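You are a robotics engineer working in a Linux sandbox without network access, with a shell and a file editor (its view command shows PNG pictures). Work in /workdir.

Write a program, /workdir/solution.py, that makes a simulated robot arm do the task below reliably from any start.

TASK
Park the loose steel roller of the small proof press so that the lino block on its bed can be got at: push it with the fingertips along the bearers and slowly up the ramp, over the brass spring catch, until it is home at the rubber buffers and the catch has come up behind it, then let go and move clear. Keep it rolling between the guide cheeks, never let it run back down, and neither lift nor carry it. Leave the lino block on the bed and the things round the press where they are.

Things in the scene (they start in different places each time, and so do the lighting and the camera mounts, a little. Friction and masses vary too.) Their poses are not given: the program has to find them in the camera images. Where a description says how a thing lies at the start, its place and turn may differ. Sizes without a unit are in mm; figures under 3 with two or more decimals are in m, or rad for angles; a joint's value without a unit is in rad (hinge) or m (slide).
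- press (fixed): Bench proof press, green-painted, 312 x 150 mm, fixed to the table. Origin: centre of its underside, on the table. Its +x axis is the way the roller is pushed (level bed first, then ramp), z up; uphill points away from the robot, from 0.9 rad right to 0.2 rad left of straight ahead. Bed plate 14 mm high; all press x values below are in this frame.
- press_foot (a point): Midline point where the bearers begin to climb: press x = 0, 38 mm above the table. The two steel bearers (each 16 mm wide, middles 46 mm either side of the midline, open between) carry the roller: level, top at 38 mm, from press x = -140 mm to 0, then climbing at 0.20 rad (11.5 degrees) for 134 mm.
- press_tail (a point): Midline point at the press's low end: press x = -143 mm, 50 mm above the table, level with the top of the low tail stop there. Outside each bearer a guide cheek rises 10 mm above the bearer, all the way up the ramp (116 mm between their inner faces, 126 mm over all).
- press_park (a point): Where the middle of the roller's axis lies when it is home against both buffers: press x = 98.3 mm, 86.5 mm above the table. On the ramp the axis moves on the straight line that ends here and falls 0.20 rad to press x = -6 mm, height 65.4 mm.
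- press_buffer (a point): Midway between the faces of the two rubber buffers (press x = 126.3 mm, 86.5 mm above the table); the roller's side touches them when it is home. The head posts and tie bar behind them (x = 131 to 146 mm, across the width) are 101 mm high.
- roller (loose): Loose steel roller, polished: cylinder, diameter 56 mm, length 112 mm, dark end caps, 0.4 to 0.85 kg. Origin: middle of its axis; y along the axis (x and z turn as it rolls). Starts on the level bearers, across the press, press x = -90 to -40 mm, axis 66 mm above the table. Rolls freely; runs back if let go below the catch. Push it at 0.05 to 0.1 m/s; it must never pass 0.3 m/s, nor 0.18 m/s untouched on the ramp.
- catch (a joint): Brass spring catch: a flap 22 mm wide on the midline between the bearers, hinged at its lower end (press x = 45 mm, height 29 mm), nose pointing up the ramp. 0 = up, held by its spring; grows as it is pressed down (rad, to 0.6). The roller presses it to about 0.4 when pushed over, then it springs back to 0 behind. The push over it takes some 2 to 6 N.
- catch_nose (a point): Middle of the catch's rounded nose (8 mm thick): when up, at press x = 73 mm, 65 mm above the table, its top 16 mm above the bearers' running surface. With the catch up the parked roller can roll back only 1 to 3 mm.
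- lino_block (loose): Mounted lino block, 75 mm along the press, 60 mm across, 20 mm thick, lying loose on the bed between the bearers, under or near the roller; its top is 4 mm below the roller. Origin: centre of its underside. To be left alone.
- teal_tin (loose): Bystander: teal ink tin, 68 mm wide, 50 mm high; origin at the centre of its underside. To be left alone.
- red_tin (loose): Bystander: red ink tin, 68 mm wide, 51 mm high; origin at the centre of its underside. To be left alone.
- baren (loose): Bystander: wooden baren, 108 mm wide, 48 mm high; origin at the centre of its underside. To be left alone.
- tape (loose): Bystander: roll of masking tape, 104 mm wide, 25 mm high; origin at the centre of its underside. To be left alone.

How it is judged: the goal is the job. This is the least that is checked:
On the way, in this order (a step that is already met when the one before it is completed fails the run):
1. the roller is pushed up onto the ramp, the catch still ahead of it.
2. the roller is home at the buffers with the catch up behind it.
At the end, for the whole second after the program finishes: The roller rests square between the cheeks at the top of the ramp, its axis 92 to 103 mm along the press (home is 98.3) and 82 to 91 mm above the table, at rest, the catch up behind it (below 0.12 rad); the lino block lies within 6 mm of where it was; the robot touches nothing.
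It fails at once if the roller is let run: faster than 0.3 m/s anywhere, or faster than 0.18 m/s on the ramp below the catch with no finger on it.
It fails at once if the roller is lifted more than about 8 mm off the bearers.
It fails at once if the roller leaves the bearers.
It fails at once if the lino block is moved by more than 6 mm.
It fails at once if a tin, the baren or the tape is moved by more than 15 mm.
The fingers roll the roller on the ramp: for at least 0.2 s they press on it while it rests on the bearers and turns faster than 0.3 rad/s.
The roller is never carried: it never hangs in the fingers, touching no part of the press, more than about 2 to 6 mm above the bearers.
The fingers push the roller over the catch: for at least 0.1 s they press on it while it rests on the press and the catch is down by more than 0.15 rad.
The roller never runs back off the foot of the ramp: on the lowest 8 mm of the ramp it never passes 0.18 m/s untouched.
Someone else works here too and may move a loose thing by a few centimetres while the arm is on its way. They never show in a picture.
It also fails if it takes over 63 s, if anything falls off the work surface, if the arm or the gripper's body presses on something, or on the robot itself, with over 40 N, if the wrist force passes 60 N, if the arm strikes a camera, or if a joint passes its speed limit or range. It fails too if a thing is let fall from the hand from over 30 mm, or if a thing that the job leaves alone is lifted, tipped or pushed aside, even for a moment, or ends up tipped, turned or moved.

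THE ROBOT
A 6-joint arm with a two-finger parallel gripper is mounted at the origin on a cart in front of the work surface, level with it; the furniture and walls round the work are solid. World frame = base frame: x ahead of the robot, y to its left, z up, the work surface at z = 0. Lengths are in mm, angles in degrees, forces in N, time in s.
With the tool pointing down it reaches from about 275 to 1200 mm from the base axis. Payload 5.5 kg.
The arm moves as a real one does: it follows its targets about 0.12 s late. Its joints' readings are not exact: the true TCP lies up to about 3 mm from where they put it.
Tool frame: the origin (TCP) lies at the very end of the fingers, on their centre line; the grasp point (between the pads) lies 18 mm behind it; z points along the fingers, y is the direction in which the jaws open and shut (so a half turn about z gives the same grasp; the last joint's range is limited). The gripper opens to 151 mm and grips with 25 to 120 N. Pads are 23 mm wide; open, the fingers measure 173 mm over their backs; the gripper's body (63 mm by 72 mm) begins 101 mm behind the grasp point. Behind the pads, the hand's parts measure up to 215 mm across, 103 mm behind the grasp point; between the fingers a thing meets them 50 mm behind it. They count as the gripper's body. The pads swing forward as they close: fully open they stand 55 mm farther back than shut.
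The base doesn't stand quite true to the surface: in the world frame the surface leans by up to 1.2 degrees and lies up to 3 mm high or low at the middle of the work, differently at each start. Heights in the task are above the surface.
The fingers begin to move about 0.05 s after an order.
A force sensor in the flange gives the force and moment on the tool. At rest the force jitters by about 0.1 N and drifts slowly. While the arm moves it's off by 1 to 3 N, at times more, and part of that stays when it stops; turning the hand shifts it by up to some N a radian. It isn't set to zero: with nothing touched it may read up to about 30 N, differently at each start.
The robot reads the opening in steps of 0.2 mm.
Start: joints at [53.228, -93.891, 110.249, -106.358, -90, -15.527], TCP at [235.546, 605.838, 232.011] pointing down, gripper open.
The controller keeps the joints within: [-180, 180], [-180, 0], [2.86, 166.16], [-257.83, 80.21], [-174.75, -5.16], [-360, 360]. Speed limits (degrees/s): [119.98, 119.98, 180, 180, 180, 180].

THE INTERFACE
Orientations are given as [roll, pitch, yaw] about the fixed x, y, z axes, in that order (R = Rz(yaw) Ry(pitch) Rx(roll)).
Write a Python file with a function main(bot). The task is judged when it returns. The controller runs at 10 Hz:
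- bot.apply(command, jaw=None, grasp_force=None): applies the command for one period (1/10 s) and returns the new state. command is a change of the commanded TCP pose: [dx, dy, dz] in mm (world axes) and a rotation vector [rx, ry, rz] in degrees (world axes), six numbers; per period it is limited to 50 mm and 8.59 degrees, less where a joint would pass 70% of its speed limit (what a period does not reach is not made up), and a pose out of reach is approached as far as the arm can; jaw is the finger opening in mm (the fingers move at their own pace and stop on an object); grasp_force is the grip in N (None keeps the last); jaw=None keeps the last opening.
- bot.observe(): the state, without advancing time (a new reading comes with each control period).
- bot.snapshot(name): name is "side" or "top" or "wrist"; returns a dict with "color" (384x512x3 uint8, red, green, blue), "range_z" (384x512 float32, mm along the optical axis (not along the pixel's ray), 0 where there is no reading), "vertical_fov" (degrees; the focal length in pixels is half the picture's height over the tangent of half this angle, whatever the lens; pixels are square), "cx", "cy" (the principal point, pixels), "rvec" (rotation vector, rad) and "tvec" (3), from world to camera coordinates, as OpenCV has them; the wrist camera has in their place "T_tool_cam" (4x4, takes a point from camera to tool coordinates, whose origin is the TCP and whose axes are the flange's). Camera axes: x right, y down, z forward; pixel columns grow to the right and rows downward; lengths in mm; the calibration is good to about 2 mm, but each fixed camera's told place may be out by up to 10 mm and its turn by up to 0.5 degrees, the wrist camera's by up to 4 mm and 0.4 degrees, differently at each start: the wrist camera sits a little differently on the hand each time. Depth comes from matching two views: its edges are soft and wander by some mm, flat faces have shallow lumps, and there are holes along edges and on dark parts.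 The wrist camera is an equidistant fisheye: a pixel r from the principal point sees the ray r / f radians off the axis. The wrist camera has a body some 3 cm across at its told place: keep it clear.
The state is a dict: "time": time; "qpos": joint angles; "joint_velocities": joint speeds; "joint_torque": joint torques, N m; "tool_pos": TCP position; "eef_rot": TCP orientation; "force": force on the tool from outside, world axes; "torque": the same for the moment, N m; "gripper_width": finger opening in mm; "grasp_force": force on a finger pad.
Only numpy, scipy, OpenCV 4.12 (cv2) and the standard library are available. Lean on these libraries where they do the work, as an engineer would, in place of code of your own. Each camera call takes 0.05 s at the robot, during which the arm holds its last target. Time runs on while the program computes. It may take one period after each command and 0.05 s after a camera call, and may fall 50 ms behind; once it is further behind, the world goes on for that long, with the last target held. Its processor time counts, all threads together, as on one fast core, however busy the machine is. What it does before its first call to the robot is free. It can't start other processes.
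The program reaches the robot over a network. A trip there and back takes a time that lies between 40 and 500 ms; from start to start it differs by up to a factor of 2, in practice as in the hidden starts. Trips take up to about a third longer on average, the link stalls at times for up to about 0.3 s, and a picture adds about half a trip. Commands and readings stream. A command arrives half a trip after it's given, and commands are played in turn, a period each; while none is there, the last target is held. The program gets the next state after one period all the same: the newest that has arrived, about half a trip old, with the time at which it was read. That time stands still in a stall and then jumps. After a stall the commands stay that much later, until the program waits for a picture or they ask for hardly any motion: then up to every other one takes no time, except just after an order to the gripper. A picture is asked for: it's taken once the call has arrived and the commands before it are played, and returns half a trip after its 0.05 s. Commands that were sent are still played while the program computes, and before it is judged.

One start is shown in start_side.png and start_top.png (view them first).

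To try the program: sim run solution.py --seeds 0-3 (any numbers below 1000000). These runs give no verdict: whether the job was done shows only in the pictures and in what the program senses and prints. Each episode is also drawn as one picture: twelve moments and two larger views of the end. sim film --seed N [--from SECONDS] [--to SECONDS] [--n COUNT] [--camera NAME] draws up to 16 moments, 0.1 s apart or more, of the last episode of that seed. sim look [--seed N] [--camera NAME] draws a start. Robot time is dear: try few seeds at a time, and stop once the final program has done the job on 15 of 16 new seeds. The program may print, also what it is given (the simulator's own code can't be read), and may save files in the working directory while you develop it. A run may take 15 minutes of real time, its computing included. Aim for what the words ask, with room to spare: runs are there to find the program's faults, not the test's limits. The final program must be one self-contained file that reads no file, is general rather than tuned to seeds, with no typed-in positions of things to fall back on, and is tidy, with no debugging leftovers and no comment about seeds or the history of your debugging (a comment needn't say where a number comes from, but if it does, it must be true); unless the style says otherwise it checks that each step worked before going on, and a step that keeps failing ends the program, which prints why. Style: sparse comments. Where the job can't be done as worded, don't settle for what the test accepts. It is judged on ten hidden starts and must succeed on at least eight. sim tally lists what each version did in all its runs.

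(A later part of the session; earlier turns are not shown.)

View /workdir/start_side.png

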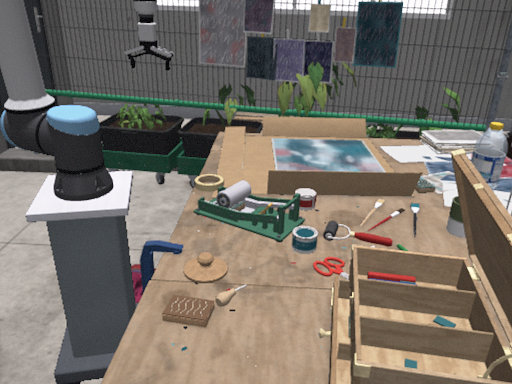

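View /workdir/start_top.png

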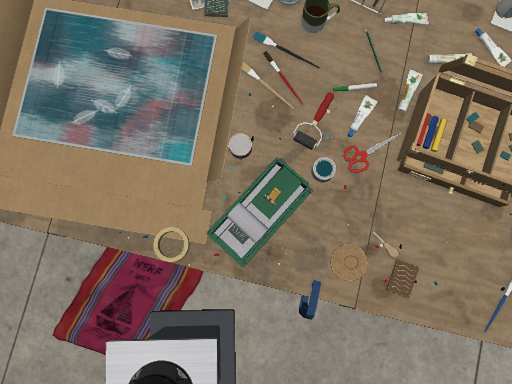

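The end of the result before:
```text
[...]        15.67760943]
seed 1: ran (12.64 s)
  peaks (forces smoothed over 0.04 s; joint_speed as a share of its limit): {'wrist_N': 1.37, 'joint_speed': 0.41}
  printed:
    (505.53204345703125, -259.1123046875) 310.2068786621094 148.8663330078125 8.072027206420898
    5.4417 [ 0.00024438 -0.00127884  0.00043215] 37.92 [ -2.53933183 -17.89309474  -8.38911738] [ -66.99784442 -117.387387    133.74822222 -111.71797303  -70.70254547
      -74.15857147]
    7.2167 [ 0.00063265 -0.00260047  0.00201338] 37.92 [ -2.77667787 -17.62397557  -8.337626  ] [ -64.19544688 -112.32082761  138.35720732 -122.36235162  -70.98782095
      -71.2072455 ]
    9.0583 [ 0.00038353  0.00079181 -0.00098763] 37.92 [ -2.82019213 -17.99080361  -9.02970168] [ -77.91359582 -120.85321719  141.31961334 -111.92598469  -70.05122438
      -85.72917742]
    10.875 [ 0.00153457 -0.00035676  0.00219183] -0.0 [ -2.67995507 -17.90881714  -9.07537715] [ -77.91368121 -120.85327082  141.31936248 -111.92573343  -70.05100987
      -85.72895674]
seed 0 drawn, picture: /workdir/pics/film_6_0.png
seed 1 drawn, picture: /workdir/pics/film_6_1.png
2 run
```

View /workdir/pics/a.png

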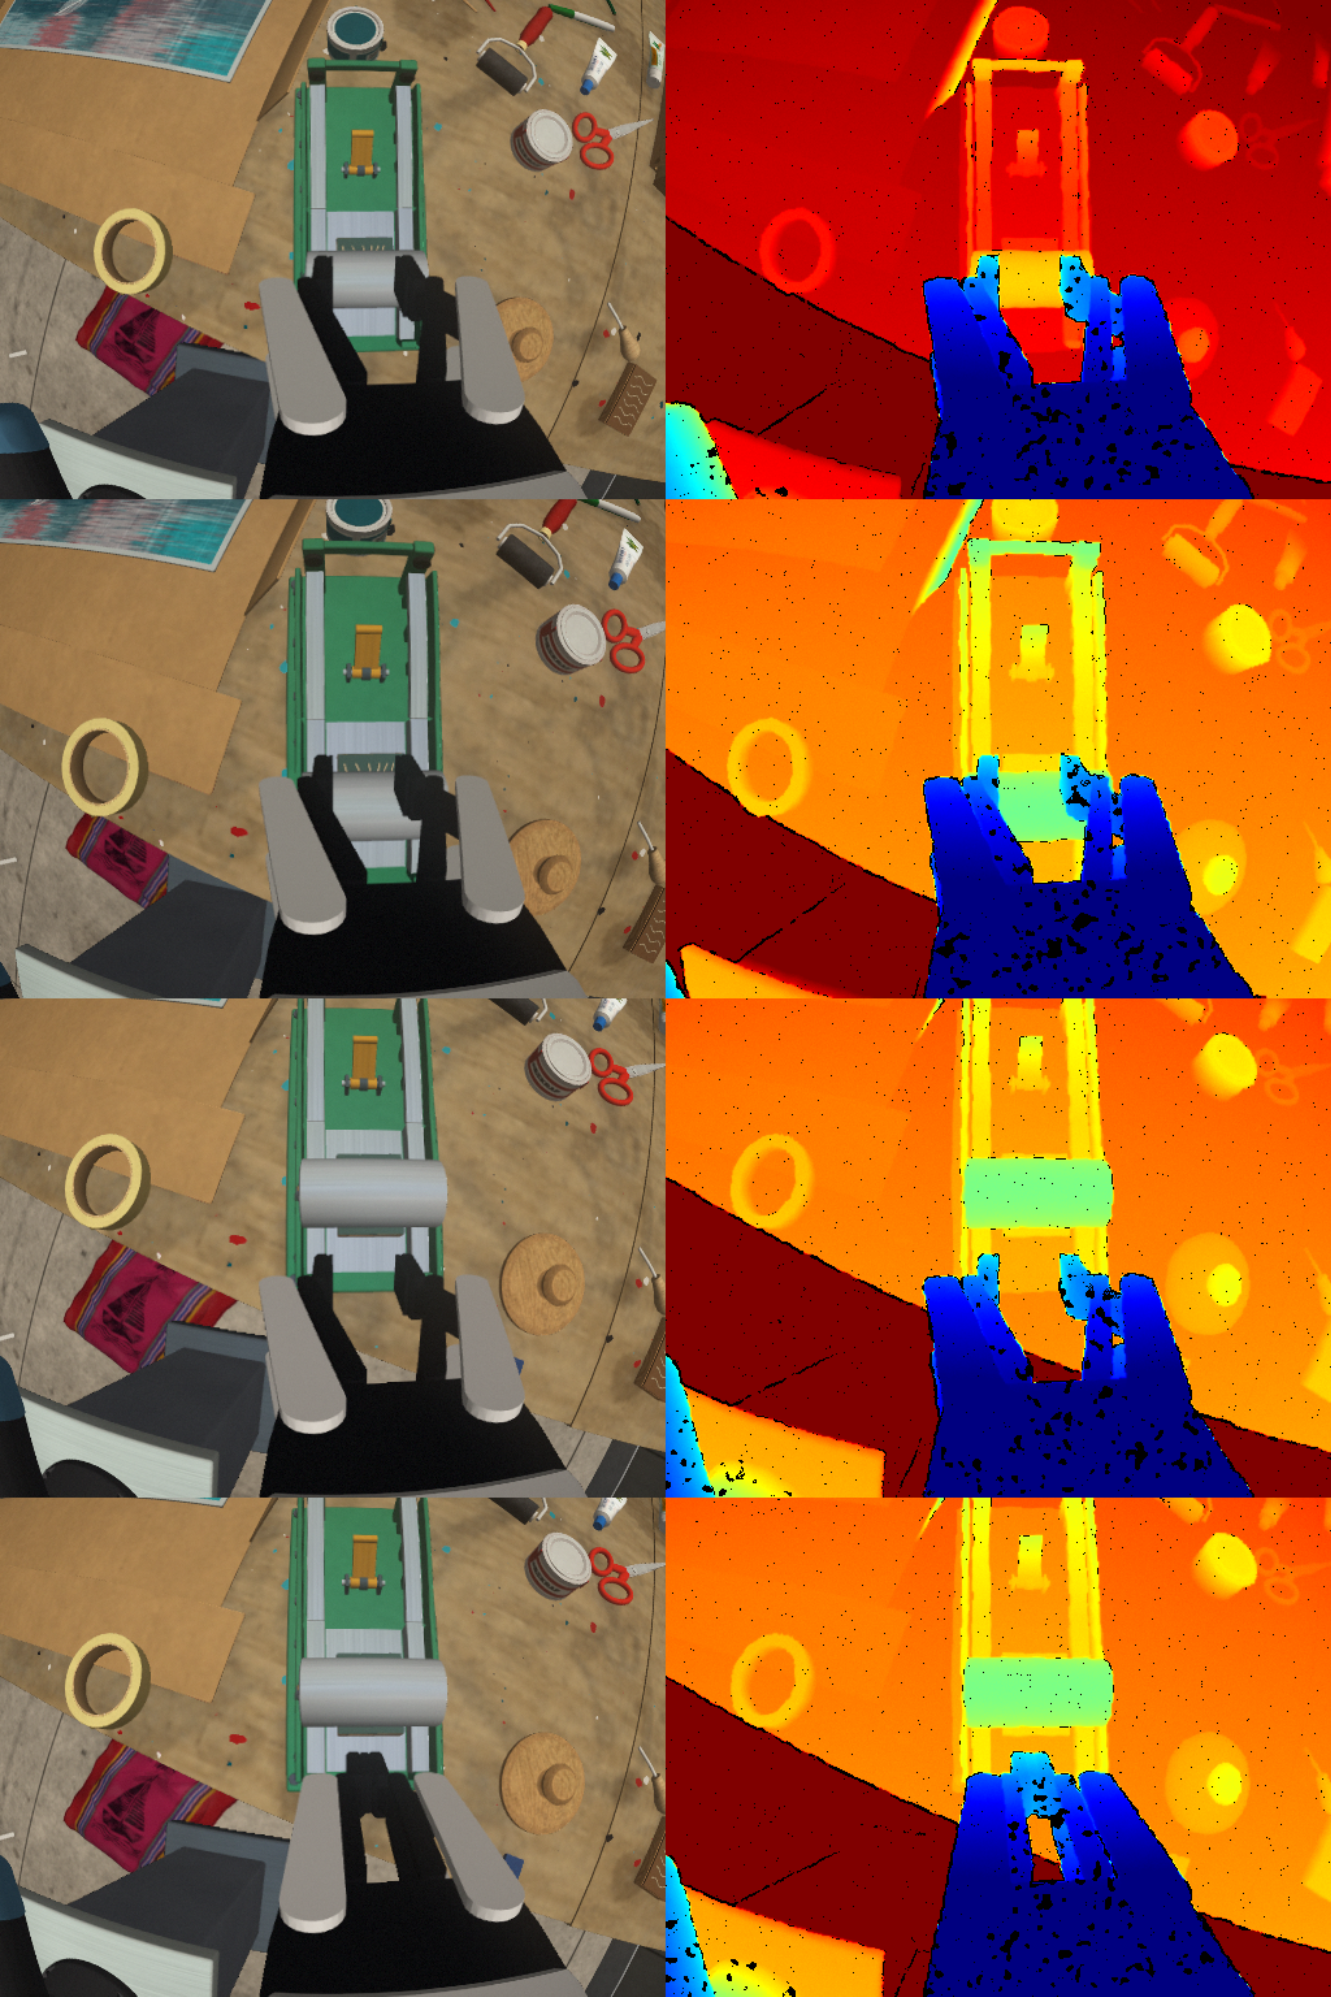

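```bash
cd /workdir; cat > dev/v3.py <<'E'
import pickle,glob,numpy as np,cv2
from scipy.spatial.transform import Rotation as R
def cloud(w):
    z=w['range_z'];v,u=np.indices(z.shape);f=192/np.tan(np.radians(w['vertical_fov'])/2)
    x=(u-w['cx'])/f;y=(v-w['cy'])/f;r=np.hypot(x,y)+1e-9;k=np.tan(r)/r
    P=np.stack([x*k*z,y*k*z,z],-1);T=w['T_tool_cam']
    return P@T[:3,:3].T+T[:3,3]
def plot(P,C,a,b,ra,rb,s):
    im=np.full((int((rb[1]-rb[0])*s),int((ra[1]-ra[0])*s),3),255,'u1')
    for g in range(-400,400,10):
        c=(200,200,200) if g%50 else (255,150,150)
        if ra[0]<g<ra[1]: im[:,int((g-ra[0])*s)]=c
        if rb[0]<g<rb[1]: im[int((rb[1]-g)*s)]=c
    i=((P[:,a]-ra[0])*s).astype(int);j=((rb[1]-P[:,b])*s).astype(int)
    for x,y,c in zip(i,j,C): cv2.circle(im,(int(x),int(y)),1,c[::-1].tolist(),-1)
    return im
if __name__=='__main__':
  rows=[];fr=[]
  for f in sorted(glob.glob('data/h_*')):
    d=pickle.load(open(f,'rb'));c,an=d['press'];Rp=R.from_euler('z',an,degrees=True).as_matrix()
    for i in (1,2):
        w=d['w'][i];Pt=cloud(w);s=w['s'];ok=w['range_z']>0
        W=Pt@R.from_euler('xyz',s['eef_rot'],degrees=True).as_matrix().T+s['tool_pos']
        P=((W-np.r_[c,0])@Rp)[ok];C=w['color'][ok]
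        m=(abs(P[:,1])<90)&(P[:,2]<120)&(P[:,2]>-20)
        m2=m&((abs(P[:,1])<8)|(abs(abs(P[:,1])-46)<4))
        rows.append(np.hstack([plot(P[m],C[m],0,1,(-170,170),(-85,85),2.6),plot(P[m2],C[m2],0,2,(-170,170),(-30,140),2.6)]))
    for i in (2,3):
        w=d['w'][i];Pt=cloud(w);ok=(w['range_z']>0)&(Pt[...,2]<20)
        P=Pt[ok];C=w['color'][ok]
        fr.append(np.vstack([plot(P,C,1,2,(-55,55),(-90,20),4),plot(P,C,0,2,(-55,55),(-90,20),4)]))
  cv2.imwrite('pics/a.png',np.vstack(rows));cv2.imwrite('pics/b.png',np.hstack(fr))
E
python3 dev/v3.py
```

View /workdir/pics/a.png

View /workdir/pics/b.png

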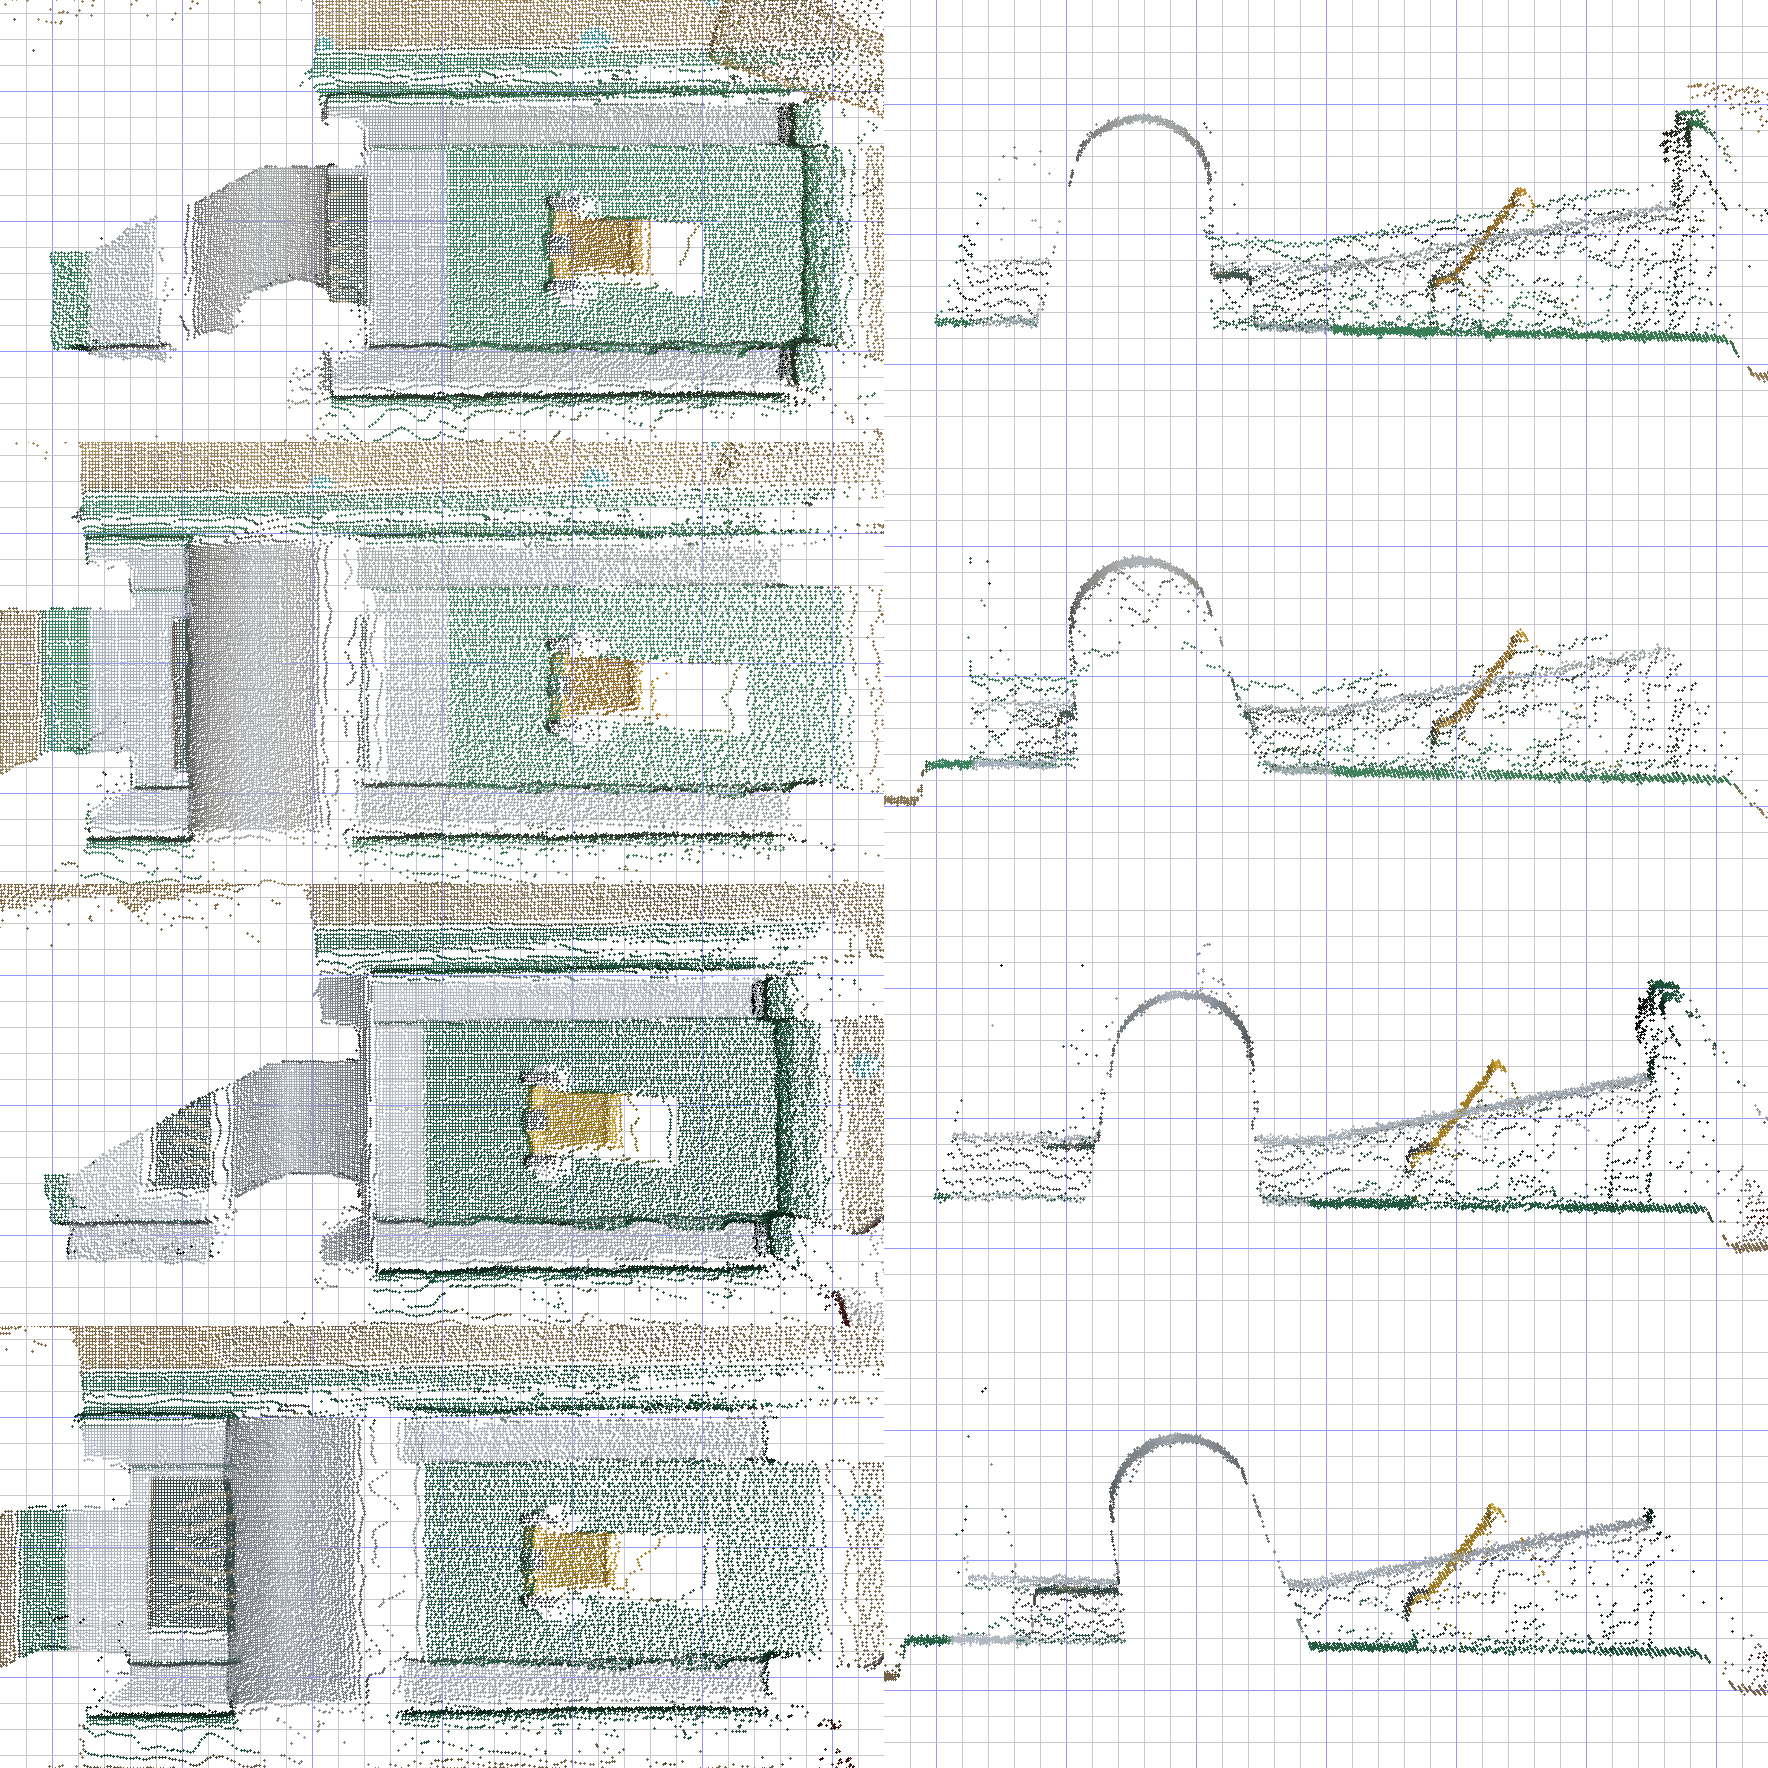

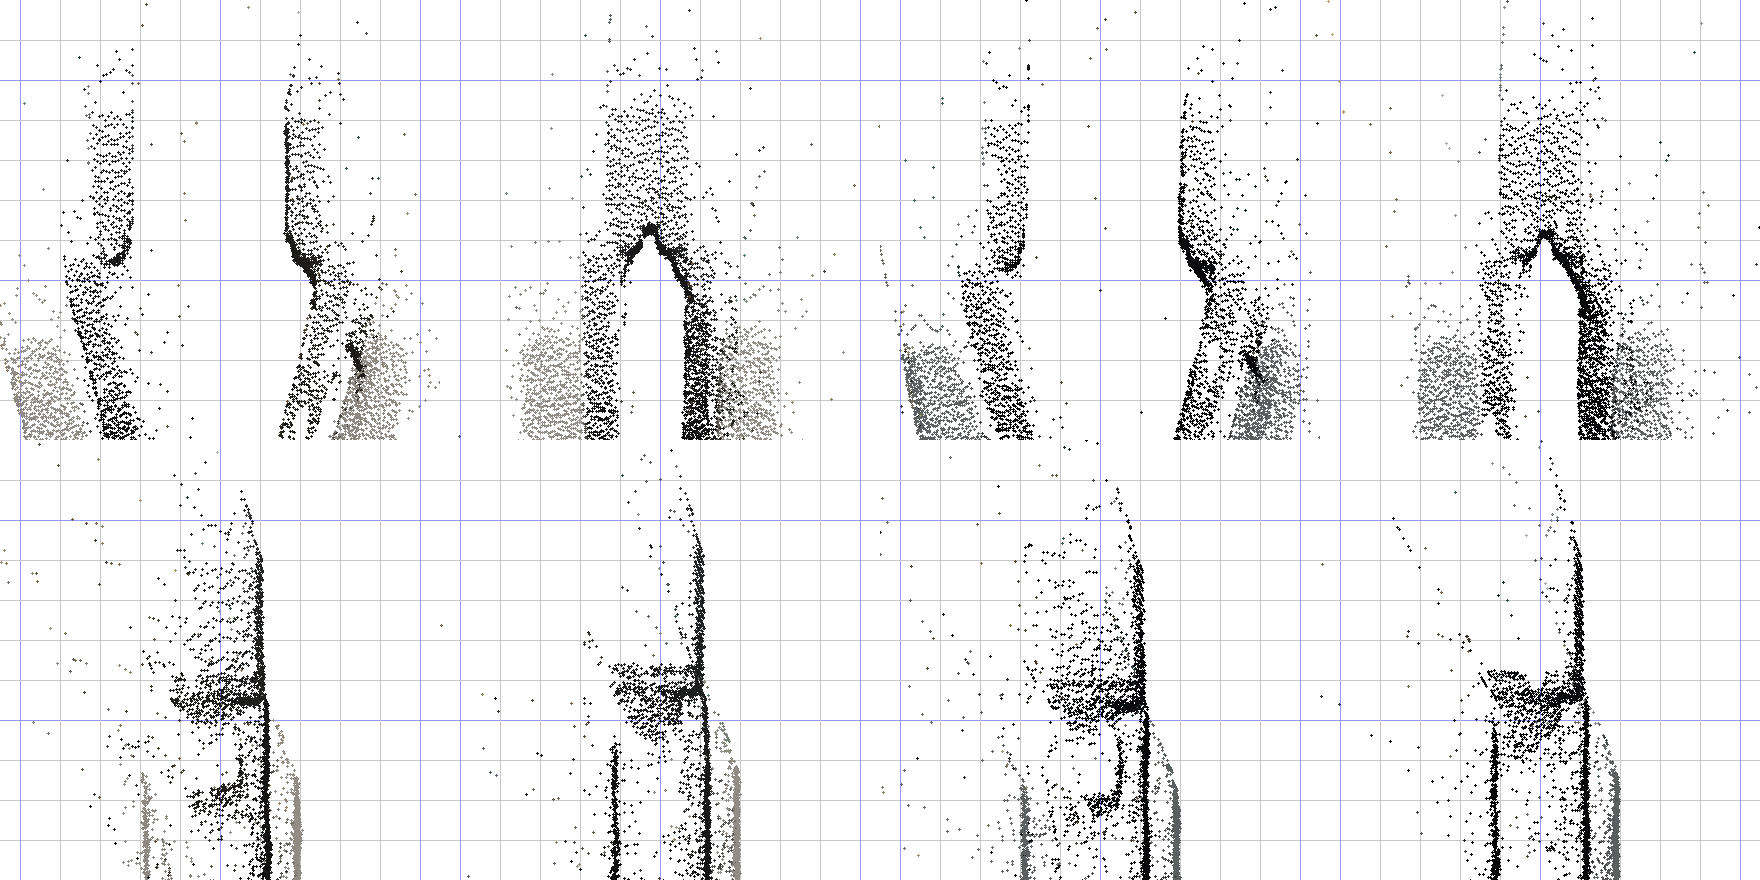

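```bash
cd /workdir; cat > solution.py <<'E'
"""Park the roller of the proof press behind its spring catch.

The fingers, parted enough to straddle the catch, push the roller with their
narrow front faces. Lengths are in mm, forces in N; "press frame" is the task's.
"""
import cv2
import numpy as np
from scipy.optimize import least_squares
from scipy.spatial.transform import Rotation

PERIOD = 0.1

# Press and roller, in the press frame.
PRESS_SIZE = np.array([312.0, 150.0])
SLOPE = 0.20
RADIUS = 28.0
LEVEL_AXIS_Z = 66.0
HOME_X, HOME_Z = 98.3, 86.5
RAMP_START_X = HOME_X - (HOME_Z - LEVEL_AXIS_Z) / np.tan(SLOPE)
HINGE = np.array([45.0, 0.0, 29.0])
NOSE = np.array([73.0, 0.0, 65.0])
FLAP_ANGLE = np.arctan2(NOSE[2] - HINGE[2], NOSE[0] - HINGE[0])
FLAP_HALF_THICKNESS = 2.0

# Hand. The fingertips lead, so they meet the roller below its axis, where their drag brakes it least.
JAW = 36.0
TILT = np.radians(15.0)
PAD_HALF_WIDTH = 11.5
CONTACT_BEHIND_TCP = 12.0
HAND = Rotation.from_euler("xy", [np.pi, -TILT])
FACE_NORMAL = HAND.apply([1.0, 0.0, 0.0])
TCP_FROM_AXIS = HAND.apply([-RADIUS - PAD_HALF_WIDTH, 0.0, CONTACT_BEHIND_TCP])

HOVER_Z = 135.0
TRAVEL_Z = 280.0
STAND_OFF = 20.0
PUSH_SPEED = 60.0
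SEAT_MARGIN = 4.0
SEAT_STEP = 0.5
SEAT_FORCE = 14.0
JAM_FORCE = 25.0
BUMP_FORCE = 8.0
CATCH_UP = 0.1
TRIES = 3


class Failure(Exception):
    pass


class Frame:
    """Rigid transform from a local frame to the world."""

    def __init__(self, rot, pos):
        self.rot, self.pos = rot, np.asarray(pos, float)

    def to_world(self, points):
        return points @ self.rot.as_matrix().T + self.pos

    def to_local(self, points):
        return (points - self.pos) @ self.rot.as_matrix()

    def nudged(self, twist):
        return Frame(self.rot * Rotation.from_rotvec(twist[3:]), self.to_world(twist[:3]))


def tool_frame(state):
    return Frame(Rotation.from_euler("xyz", state["eef_rot"], degrees=True), state["tool_pos"])


# ---------------------------------------------------------------- perception

def camera_points(shot, fisheye):
    """Camera-frame point of every pixel."""
    depth = shot["range_z"]
    focal = depth.shape[0] / 2 / np.tan(np.radians(shot["vertical_fov"]) / 2)
    rows, cols = np.indices(depth.shape)
    x, y = (cols - shot["cx"]) / focal, (rows - shot["cy"]) / focal
    if fisheye:
        angle = np.maximum(np.hypot(x, y), 1e-9)
        stretch = np.tan(angle) / angle
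        x, y = x * stretch, y * stretch
    return np.dstack([x * depth, y * depth, depth])


def rough_press(shot):
    """Press frame from the green outline in the top picture."""
    rot = Rotation.from_rotvec(shot["rvec"]).as_matrix()
    world = (camera_points(shot, False) - shot["tvec"]) @ rot
    hsv = cv2.cvtColor(shot["color"], cv2.COLOR_RGB2HSV)
    green = cv2.inRange(hsv, (62, 70, 25), (86, 255, 255))
    green = cv2.morphologyEx(green, cv2.MORPH_CLOSE, np.ones((3, 3), np.uint8))
    count, labels, stats, _ = cv2.connectedComponentsWithStats(green)
    on_bench = (shot["range_z"] > 0) & (np.abs(world[..., 2] - 50) < 80)
    best, best_error = None, 45.0
    for label in range(1, count):
        if stats[label, cv2.CC_STAT_AREA] < 300:
            continue
        points = world[(labels == label) & on_bench]
        if len(points) < 200:
            continue
        centre, size, angle = cv2.minAreaRect(points[:, :2].astype(np.float32))
        error = np.linalg.norm(np.sort(size)[::-1] - PRESS_SIZE)
        if error < best_error:
            heading = np.radians(angle if size[0] > size[1] else angle + 90)
            if np.cos(heading) < 0:  # uphill points away from the robot
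                heading += np.pi
            best, best_error = Frame(Rotation.from_euler("z", heading), [*centre, 0.0]), error
    if best is None:
        raise Failure("the top camera does not show the press")
    return best


def mount_error(tool_points):
    """Where the finger faces are seen, less where they are, in the tool frame."""
    x, y, z = tool_points.T
    pads = (z > -35) & (z < -15) & (np.abs(x - PAD_HALF_WIDTH) < 7) & (np.abs(y) < JAW / 2 + 18)
    left, right = pads & (y > 0), pads & (y < 0)
    if min(left.sum(), right.sum()) < 20:
        raise Failure("the wrist camera does not show the fingers")
    middle = (np.median(y[left]) + np.median(y[right])) / 2
    return np.array([np.median(x[pads]) - PAD_HALF_WIDTH, middle, 0.0])


class View:
    """A wrist picture as world points, without the hand; brass marks the catch's colour."""

    def __init__(self, shot, tool):
        valid = shot["range_z"] > 0
        mount = shot["T_tool_cam"]
        points = camera_points(shot, True)[valid] @ mount[:3, :3].T + mount[:3, 3]
        points -= mount_error(points)
        x, y, z = points.T
        hand = (z < -40) | ((z < 12) & (x < PAD_HALF_WIDTH + 2) & (np.abs(np.abs(y) - JAW / 2 - 6) < 11))
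        hsv = cv2.cvtColor(shot["color"], cv2.COLOR_RGB2HSV)
        self.brass = (cv2.inRange(hsv, (10, 135, 30), (32, 255, 255)) > 0)[valid][~hand]
        self.points = tool.to_world(points[~hand])


def box_distance(points, low, high):
    gap = np.maximum(np.subtract(low, points), np.subtract(points, high))
    return np.linalg.norm(np.maximum(gap, 0), axis=1) + np.minimum(gap.max(axis=1), 0)


def press_distance(points):
    """Signed distance of press-frame points from the press, its catch up."""
    half = points.copy()
    half[:, 1] = np.abs(half[:, 1])
    ramp = Frame(Rotation.from_euler("y", -SLOPE), [0, 0, 38]).to_local(half)
    flap = Frame(Rotation.from_euler("y", -FLAP_ANGLE), HINGE).to_local(half)
    return np.min([
        box_distance(half, (-156, -75, 0), (156, 75, 14)),
        box_distance(half, (-140, 38, 0), (0, 54, 38)),
        box_distance(half, (-140, 58, 0), (0, 63, 48)),
        box_distance(ramp, (0, 38, -50), (134, 54, 0)),
        box_distance(ramp, (0, 58, -50), (134, 63, 10)),
        box_distance(half, (131, 38, 0), (146, 58, 101)),
        box_distance(half, (131, -58, 91), (146, 58, 101)),
        box_distance(flap, (0, -11, -FLAP_HALF_THICKNESS), (48, 11, FLAP_HALF_THICKNESS)),
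    ], axis=0)


def thin(points, count):
    return points[np.random.default_rng(0).permutation(len(points))[:count]]


def fit_press(view, press):
    """Refine the press frame: shift it onto the catch, then fit the whole shape."""
    flap_middle = (HINGE + NOSE) / 2
    brass = press.to_local(view.points[view.brass])
    brass = brass[np.linalg.norm(brass - flap_middle, axis=1) < 42]
    if len(brass) < 100:
        raise Failure("the wrist camera does not show the catch")
    press = Frame(press.rot, press.to_world(np.median(brass, axis=0) - flap_middle))
    for scale in (3.0, 0.8):
        local = press.to_local(view.points)
        x, y, z = local.T
        fixed = (x > -135) & (x < 148) & (np.abs(y) < 66) & (z < 110)
        fixed &= (x > 10) | ((np.abs(y) > 34) & (z < 52))  # neither roller nor lino block
        points = thin(view.points[fixed], 2500)
        fit = least_squares(lambda twist: press_distance(press.nudged(twist).to_local(points)),
                            np.zeros(6), x_scale=[1, 1, 1, 0.01, 0.01, 0.01],
                            loss="soft_l1" if scale > 1 else "cauchy", f_scale=scale, max_nfev=15)
        press = press.nudged(fit.x)
    if np.mean(np.abs(fit.fun) < 2) < 0.6 or press.rot.apply([0, 0, 1])[2] < np.cos(np.radians(3)):
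        raise Failure("the wrist picture does not match the press")
    return press


def axis_point(x):
    """Middle of the roller's axis when it rests on the bearers at press x."""
    return np.array([x, 0.0, LEVEL_AXIS_Z + max(x - RAMP_START_X, 0.0) * np.tan(SLOPE)])


def find_roller(view, press):
    """Press x of the roller's axis."""
    local = press.to_local(view.points)
    x, y, z = local.T
    points = thin(local[(x > -150) & (x < 124) & (np.abs(y) < 45) & (z > 74) & (z < 122)], 1500)[:, ::2]

    def misfit(centre):
        return np.linalg.norm(points - centre, axis=1) - RADIUS

    if len(points) >= 200:
        start = max((axis_point(x)[::2] for x in np.arange(-120.0, 104.0, 3.0)),
                    key=lambda centre: np.sum(np.abs(misfit(centre)) < 3))
        fit = least_squares(misfit, start, loss="cauchy", f_scale=0.8)
        if np.sum(np.abs(fit.fun) < 1.5) >= 150 and abs(fit.x[1] - axis_point(fit.x[0])[2]) < 5:
            return fit.x[0]
    raise Failure("the roller is not seen on the bearers")


def catch_angle(view, press):
    """How far the catch is pressed down, in rad."""
    x, y, z = (press.to_local(view.points[view.brass]) - HINGE).T
    reach = np.hypot(x, z)
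    flap = (np.abs(y) < 8) & (x > 0) & (reach > 16) & (reach < 40)
    if flap.sum() < 15:
        raise Failure("the wrist camera does not show the catch")
    rise = np.arctan2(z[flap], x[flap]) - np.arcsin(FLAP_HALF_THICKNESS / reach[flap])
    return FLAP_ANGLE - np.median(rise)


# -------------------------------------------------------------------- motion

def eased(length, speed, accel):
    """Fractions of a move done after each period, with even speeding up and slowing down."""
    length = max(length, 1e-6)
    speed = min(speed, np.sqrt(length * accel))
    ramp = speed / accel
    total = length / speed + ramp
    times = np.minimum(np.arange(1, np.ceil(total / PERIOD) + 1) * PERIOD, total)
    rising, falling = np.minimum(times, ramp), np.maximum(times - (total - ramp), 0)
    return (accel * (rising ** 2 - falling ** 2) / 2 + speed * (times - rising)) / length


class Arm:
    """Streams absolute targets and keeps the newest state."""

    def __init__(self, bot):
        self.bot = bot
        self.state = bot.observe()
        self.target = tool_frame(self.state)
        self.force_zero = self.state["force"]

    def step(self, pos, rot=None):
        rot = self.target.rot if rot is None else rot
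        turn = (rot * self.target.rot.inv()).as_rotvec(degrees=True)
        self.state = self.bot.apply(np.r_[pos - self.target.pos, turn], jaw=JAW)
        self.target = Frame(rot, pos)

    def force(self):
        return self.state["force"] - self.force_zero

    def settle(self):
        """Hold until the readings show the arm at rest on its target."""
        for _ in range(25):
            self.step(self.target.pos)
            if (np.linalg.norm(self.state["tool_pos"] - self.target.pos) < 0.3
                    and np.abs(self.state["joint_velocities"]).max() < 0.4):
                return True
        return False

    def follow(self, waypoints, speed, accel, max_force):
        """Move along a polyline; False if the force cut it short."""
        path = np.vstack([self.target.pos, waypoints])
        along = np.r_[0, np.cumsum(np.linalg.norm(np.diff(path, axis=0), axis=1))]
        for done in eased(along[-1], speed, accel) * along[-1]:
            self.step(np.array([np.interp(done, along, column) for column in path.T]))
            if np.linalg.norm(self.force()) > max_force:
                self.step(self.state["tool_pos"])
                return False
        return True

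    def move(self, pos, speed):
        """Move through what should be free space."""
        start = self.target.pos
        self.force_zero = self.state["force"]
        if not self.follow([pos], speed, 300.0, BUMP_FORCE):
            self.follow([start], 40.0, 300.0, np.inf)
            self.settle()
            raise Failure("the hand met something on its way")
        if not self.settle():
            raise Failure("the arm did not reach its target")

    def swing(self, pos, rot):
        """Arc round the base, high above the bench, to a pose."""
        start = self.target
        ends = np.array([start.pos, pos])
        radius, bearing = np.hypot(ends[:, 0], ends[:, 1]), np.arctan2(ends[:, 1], ends[:, 0])
        turn = (rot * start.rot.inv()).as_rotvec()
        length = max(abs(bearing[1] - bearing[0]), np.linalg.norm(turn), 0.5)
        for done in eased(length, 0.8, 1.2):
            r, b = np.interp(done, [0, 1], radius), np.interp(done, [0, 1], bearing)
            z = np.interp(done, [0, 0.2, 0.7, 1], [start.pos[2], TRAVEL_Z, TRAVEL_Z, pos[2]])
            self.step(np.array([r * np.cos(b), r * np.sin(b), z]), Rotation.from_rotvec(turn * done) * start.rot)
        if not self.settle():
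            raise Failure("the arm did not reach the press")

    def turn(self, rot):
        """Make a small turn on the spot."""
        start = self.target.rot
        turn = (rot * start.inv()).as_rotvec()
        for done in eased(np.linalg.norm(turn), 0.3, 0.6):
            self.step(self.target.pos, Rotation.from_rotvec(turn * done) * start)

    def look(self):
        shot = self.bot.snapshot("wrist")
        self.step(self.target.pos)
        return View(shot, tool_frame(self.state))


# ---------------------------------------------------------------------- task

def retry(step):
    for attempt in range(TRIES):
        try:
            return step()
        except Failure as failure:
            if attempt == TRIES - 1:
                raise
            print(f"trying again: {failure}")


class Job:
    """Finger positions are named by the press x of a roller resting against them."""

    def __init__(self, bot):
        self.arm = Arm(bot)
        self.press = retry(lambda: rough_press(bot.snapshot("top")))

    def tcp(self, x, height=None):
        point = axis_point(x) + TCP_FROM_AXIS
        if height is not None:
            point[2] = height
        return self.press.to_world(point)

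    def finger_x(self):
        return self.press.to_local(self.arm.target.pos)[0] - TCP_FROM_AXIS[0]

    def slide(self, x, speed, max_force):
        """Move the fingers along the roller's track."""
        corner = [RAMP_START_X] if (self.finger_x() - RAMP_START_X) * (x - RAMP_START_X) < 0 else []
        return self.arm.follow([self.tcp(at) for at in corner + [x]], speed, 200.0, max_force)

    def survey(self):
        # The sideways offset puts the camera over the midline.
        self.arm.swing(self.press.to_world(np.array([-60.0, -21.0, HOVER_Z + 10])), self.press.rot * HAND)
        self.press = retry(lambda: fit_press(self.arm.look(), self.press))
        self.arm.turn(self.press.rot * HAND)

    def get_behind_roller(self):
        arm = self.arm
        arm.move(self.tcp(self.finger_x(), HOVER_Z), 100.0)
        arm.move(self.tcp(-100.0, HOVER_Z), 150.0)
        roller = find_roller(arm.look(), self.press)
        behind = roller - STAND_OFF
        arm.move(self.tcp(behind, 105.0), 100.0)
        if find_roller(arm.look(), self.press) < behind + STAND_OFF / 2:
            raise Failure("the roller was moved")
        arm.move(self.tcp(behind), 40.0)
        return find_roller(arm.look(), self.press)

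    def push(self, roller):
        arm = self.arm
        arm.force_zero = arm.state["force"]
        self.slide(roller - 1.0, 30.0, JAM_FORCE)
        if not self.slide(HOME_X - SEAT_MARGIN, PUSH_SPEED, JAM_FORCE):
            print("the push met more resistance than expected")
        arm.settle()

    def seat(self):
        """Inch on until the buffers push back, then see that the catch is up."""
        arm = self.arm
        forward = self.press.rot.apply(FACE_NORMAL)
        while arm.force() @ forward > -SEAT_FORCE and self.finger_x() < HOME_X + 6:
            arm.step(self.tcp(self.finger_x() + SEAT_STEP))
            arm.settle()
        self.check_parked(arm.look())

    def check_parked(self, view):
        roller, catch = find_roller(view, self.press), catch_angle(view, self.press)
        print(f"roller at x = {roller:.1f} mm, catch at {catch:.2f} rad")
        if abs(roller - HOME_X) > 5 or catch > CATCH_UP:
            raise Failure("the roller is not home with the catch up")

    def let_go(self):
        self.slide(HOME_X - 10, 15.0, np.inf)
        self.arm.settle()
        self.check_parked(self.arm.look())

    def move_clear(self):
        self.slide(self.finger_x() - 15, 40.0, np.inf)
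        self.arm.settle()
        self.arm.move(self.tcp(self.finger_x() - 20, 190.0), 120.0)

    def run(self):
        self.survey()
        self.push(retry(self.get_behind_roller))
        self.seat()
        self.let_go()
        self.move_clear()
        self.check_parked(self.arm.look())


def main(bot):
    try:
        Job(bot).run()
        print("the roller is parked")
    except Failure as failure:
        print(f"stopped: {failure}")
E
cat > dev/off.py <<'E'
import sys,pickle,glob,time;sys.path[:0]=['.','dev']
from solution import *
from v3 import plot
import solution
solution.JAW=38
np.set_printoptions(precision=2,suppress=True)
for f in sorted(glob.glob('data/g_*')):
    p=rough_press(pickle.load(open(f,'rb'))['top']);print(p.pos,p.rot.as_euler('xyz',degrees=True))
rows=[]
for f in sorted(glob.glob('data/h_*')):
    d=pickle.load(open(f,'rb'));p0=rough_press(d['top']);print(p0.pos,p0.rot.as_euler('xyz',degrees=True))
    for i,w in enumerate(d['w'][:3]):
        t=time.time();v=View(w,tool_frame(w['s']));t1=time.time();p=fit_press(v,p0);t2=time.time()
        T=w['T_tool_cam'];me=mount_error(camera_points(w,True)[w['range_z']>0]@T[:3,:3].T+T[:3,3])
        print(p.pos,p.rot.as_euler('xyz',degrees=True),find_roller(v,p),catch_angle(v,p),me,t1-t,t2-t1,time.time()-t2)
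        if i==1:
            P=p.to_local(v.points);D=press_distance(P);C=cv2.applyColorMap(np.clip(128+D*40,0,255).astype('u1'),cv2.COLORMAP_JET)[:,0,::-1]
            m=(abs(P[:,1])<80)&(P[:,2]<120)&(P[:,2]>-20)
            m2=m&((abs(P[:,1])<8)|(abs(abs(P[:,1])-46)<3))
            rows.append(np.hstack([plot(P[m],C[m],0,1,(-20,160),(-85,85),5),plot(P[m2],C[m2],0,2,(-20,160),(-30,140),5)]))
cv2.imwrite('pics/a.png',np.vstack(rows))
E
OMP_NUM_THREADS=1 python3 dev/off.py
```

View /workdir/pics/a.png

```text
[ 505.26 -259.03    0.  ] [0.   0.   8.21]
[ 485.08 -318.91    0.  ] [  0.     0.   -45.86]
[ 467.16 -344.04    0.  ] [  0.     0.   -14.81]
[ 516.8  -234.02    0.  ] [  0.    0.  -50.9]
[ 505.26 -259.03    0.  ] [0.   0.   8.21]
[ 509.91 -271.99   -0.32] [0.08 1.2  8.33] -73.61946153981152 -0.019150340646396646 [-1.61 -3.63  0.  ] 0.016457080841064453 0.19394350051879883 0.017069339752197266
[ 510.43 -271.72   -0.17] [0.14 1.23 8.41] -74.12986132435883 -0.0138397217377344 [-1.78 -3.65  0.  ] 0.012707710266113281 0.15649008750915527 0.0161893367767334
[ 510.18 -270.88   -0.24] [0.23 1.2  8.35] -73.52051178615004 0.003868802194222143 [-1.71 -3.42  0.  ] 0.012914657592773438 0.1565089225769043 0.015663862228393555
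[ 516.8  -234.02    0.  ] [  0.    0.  -50.9]
[ 508.06 -233.05    3.97] [  0.37   0.91 -50.35] -48.720608469948665 -0.012453965726295868 [-1.78 -0.27  0.  ] 0.011893749237060547 0.16171503067016602 0.014986515045166016
[ 508.03 -233.13    3.84] [  0.39   0.9  -50.24] -48.334932526184424 -0.011255206430602405 [-1.73 -0.2   0.  ] 0.011871814727783203 0.18794918060302734 0.014703989028930664
[ 509.3  -231.64    3.24] [  0.38   0.92 -50.19] -48.25524326747933 -0.008075785368129584 [-1.71  1.3   0.  ] 0.012461185455322266 0.1976635456085205 0.014896631240844727
```

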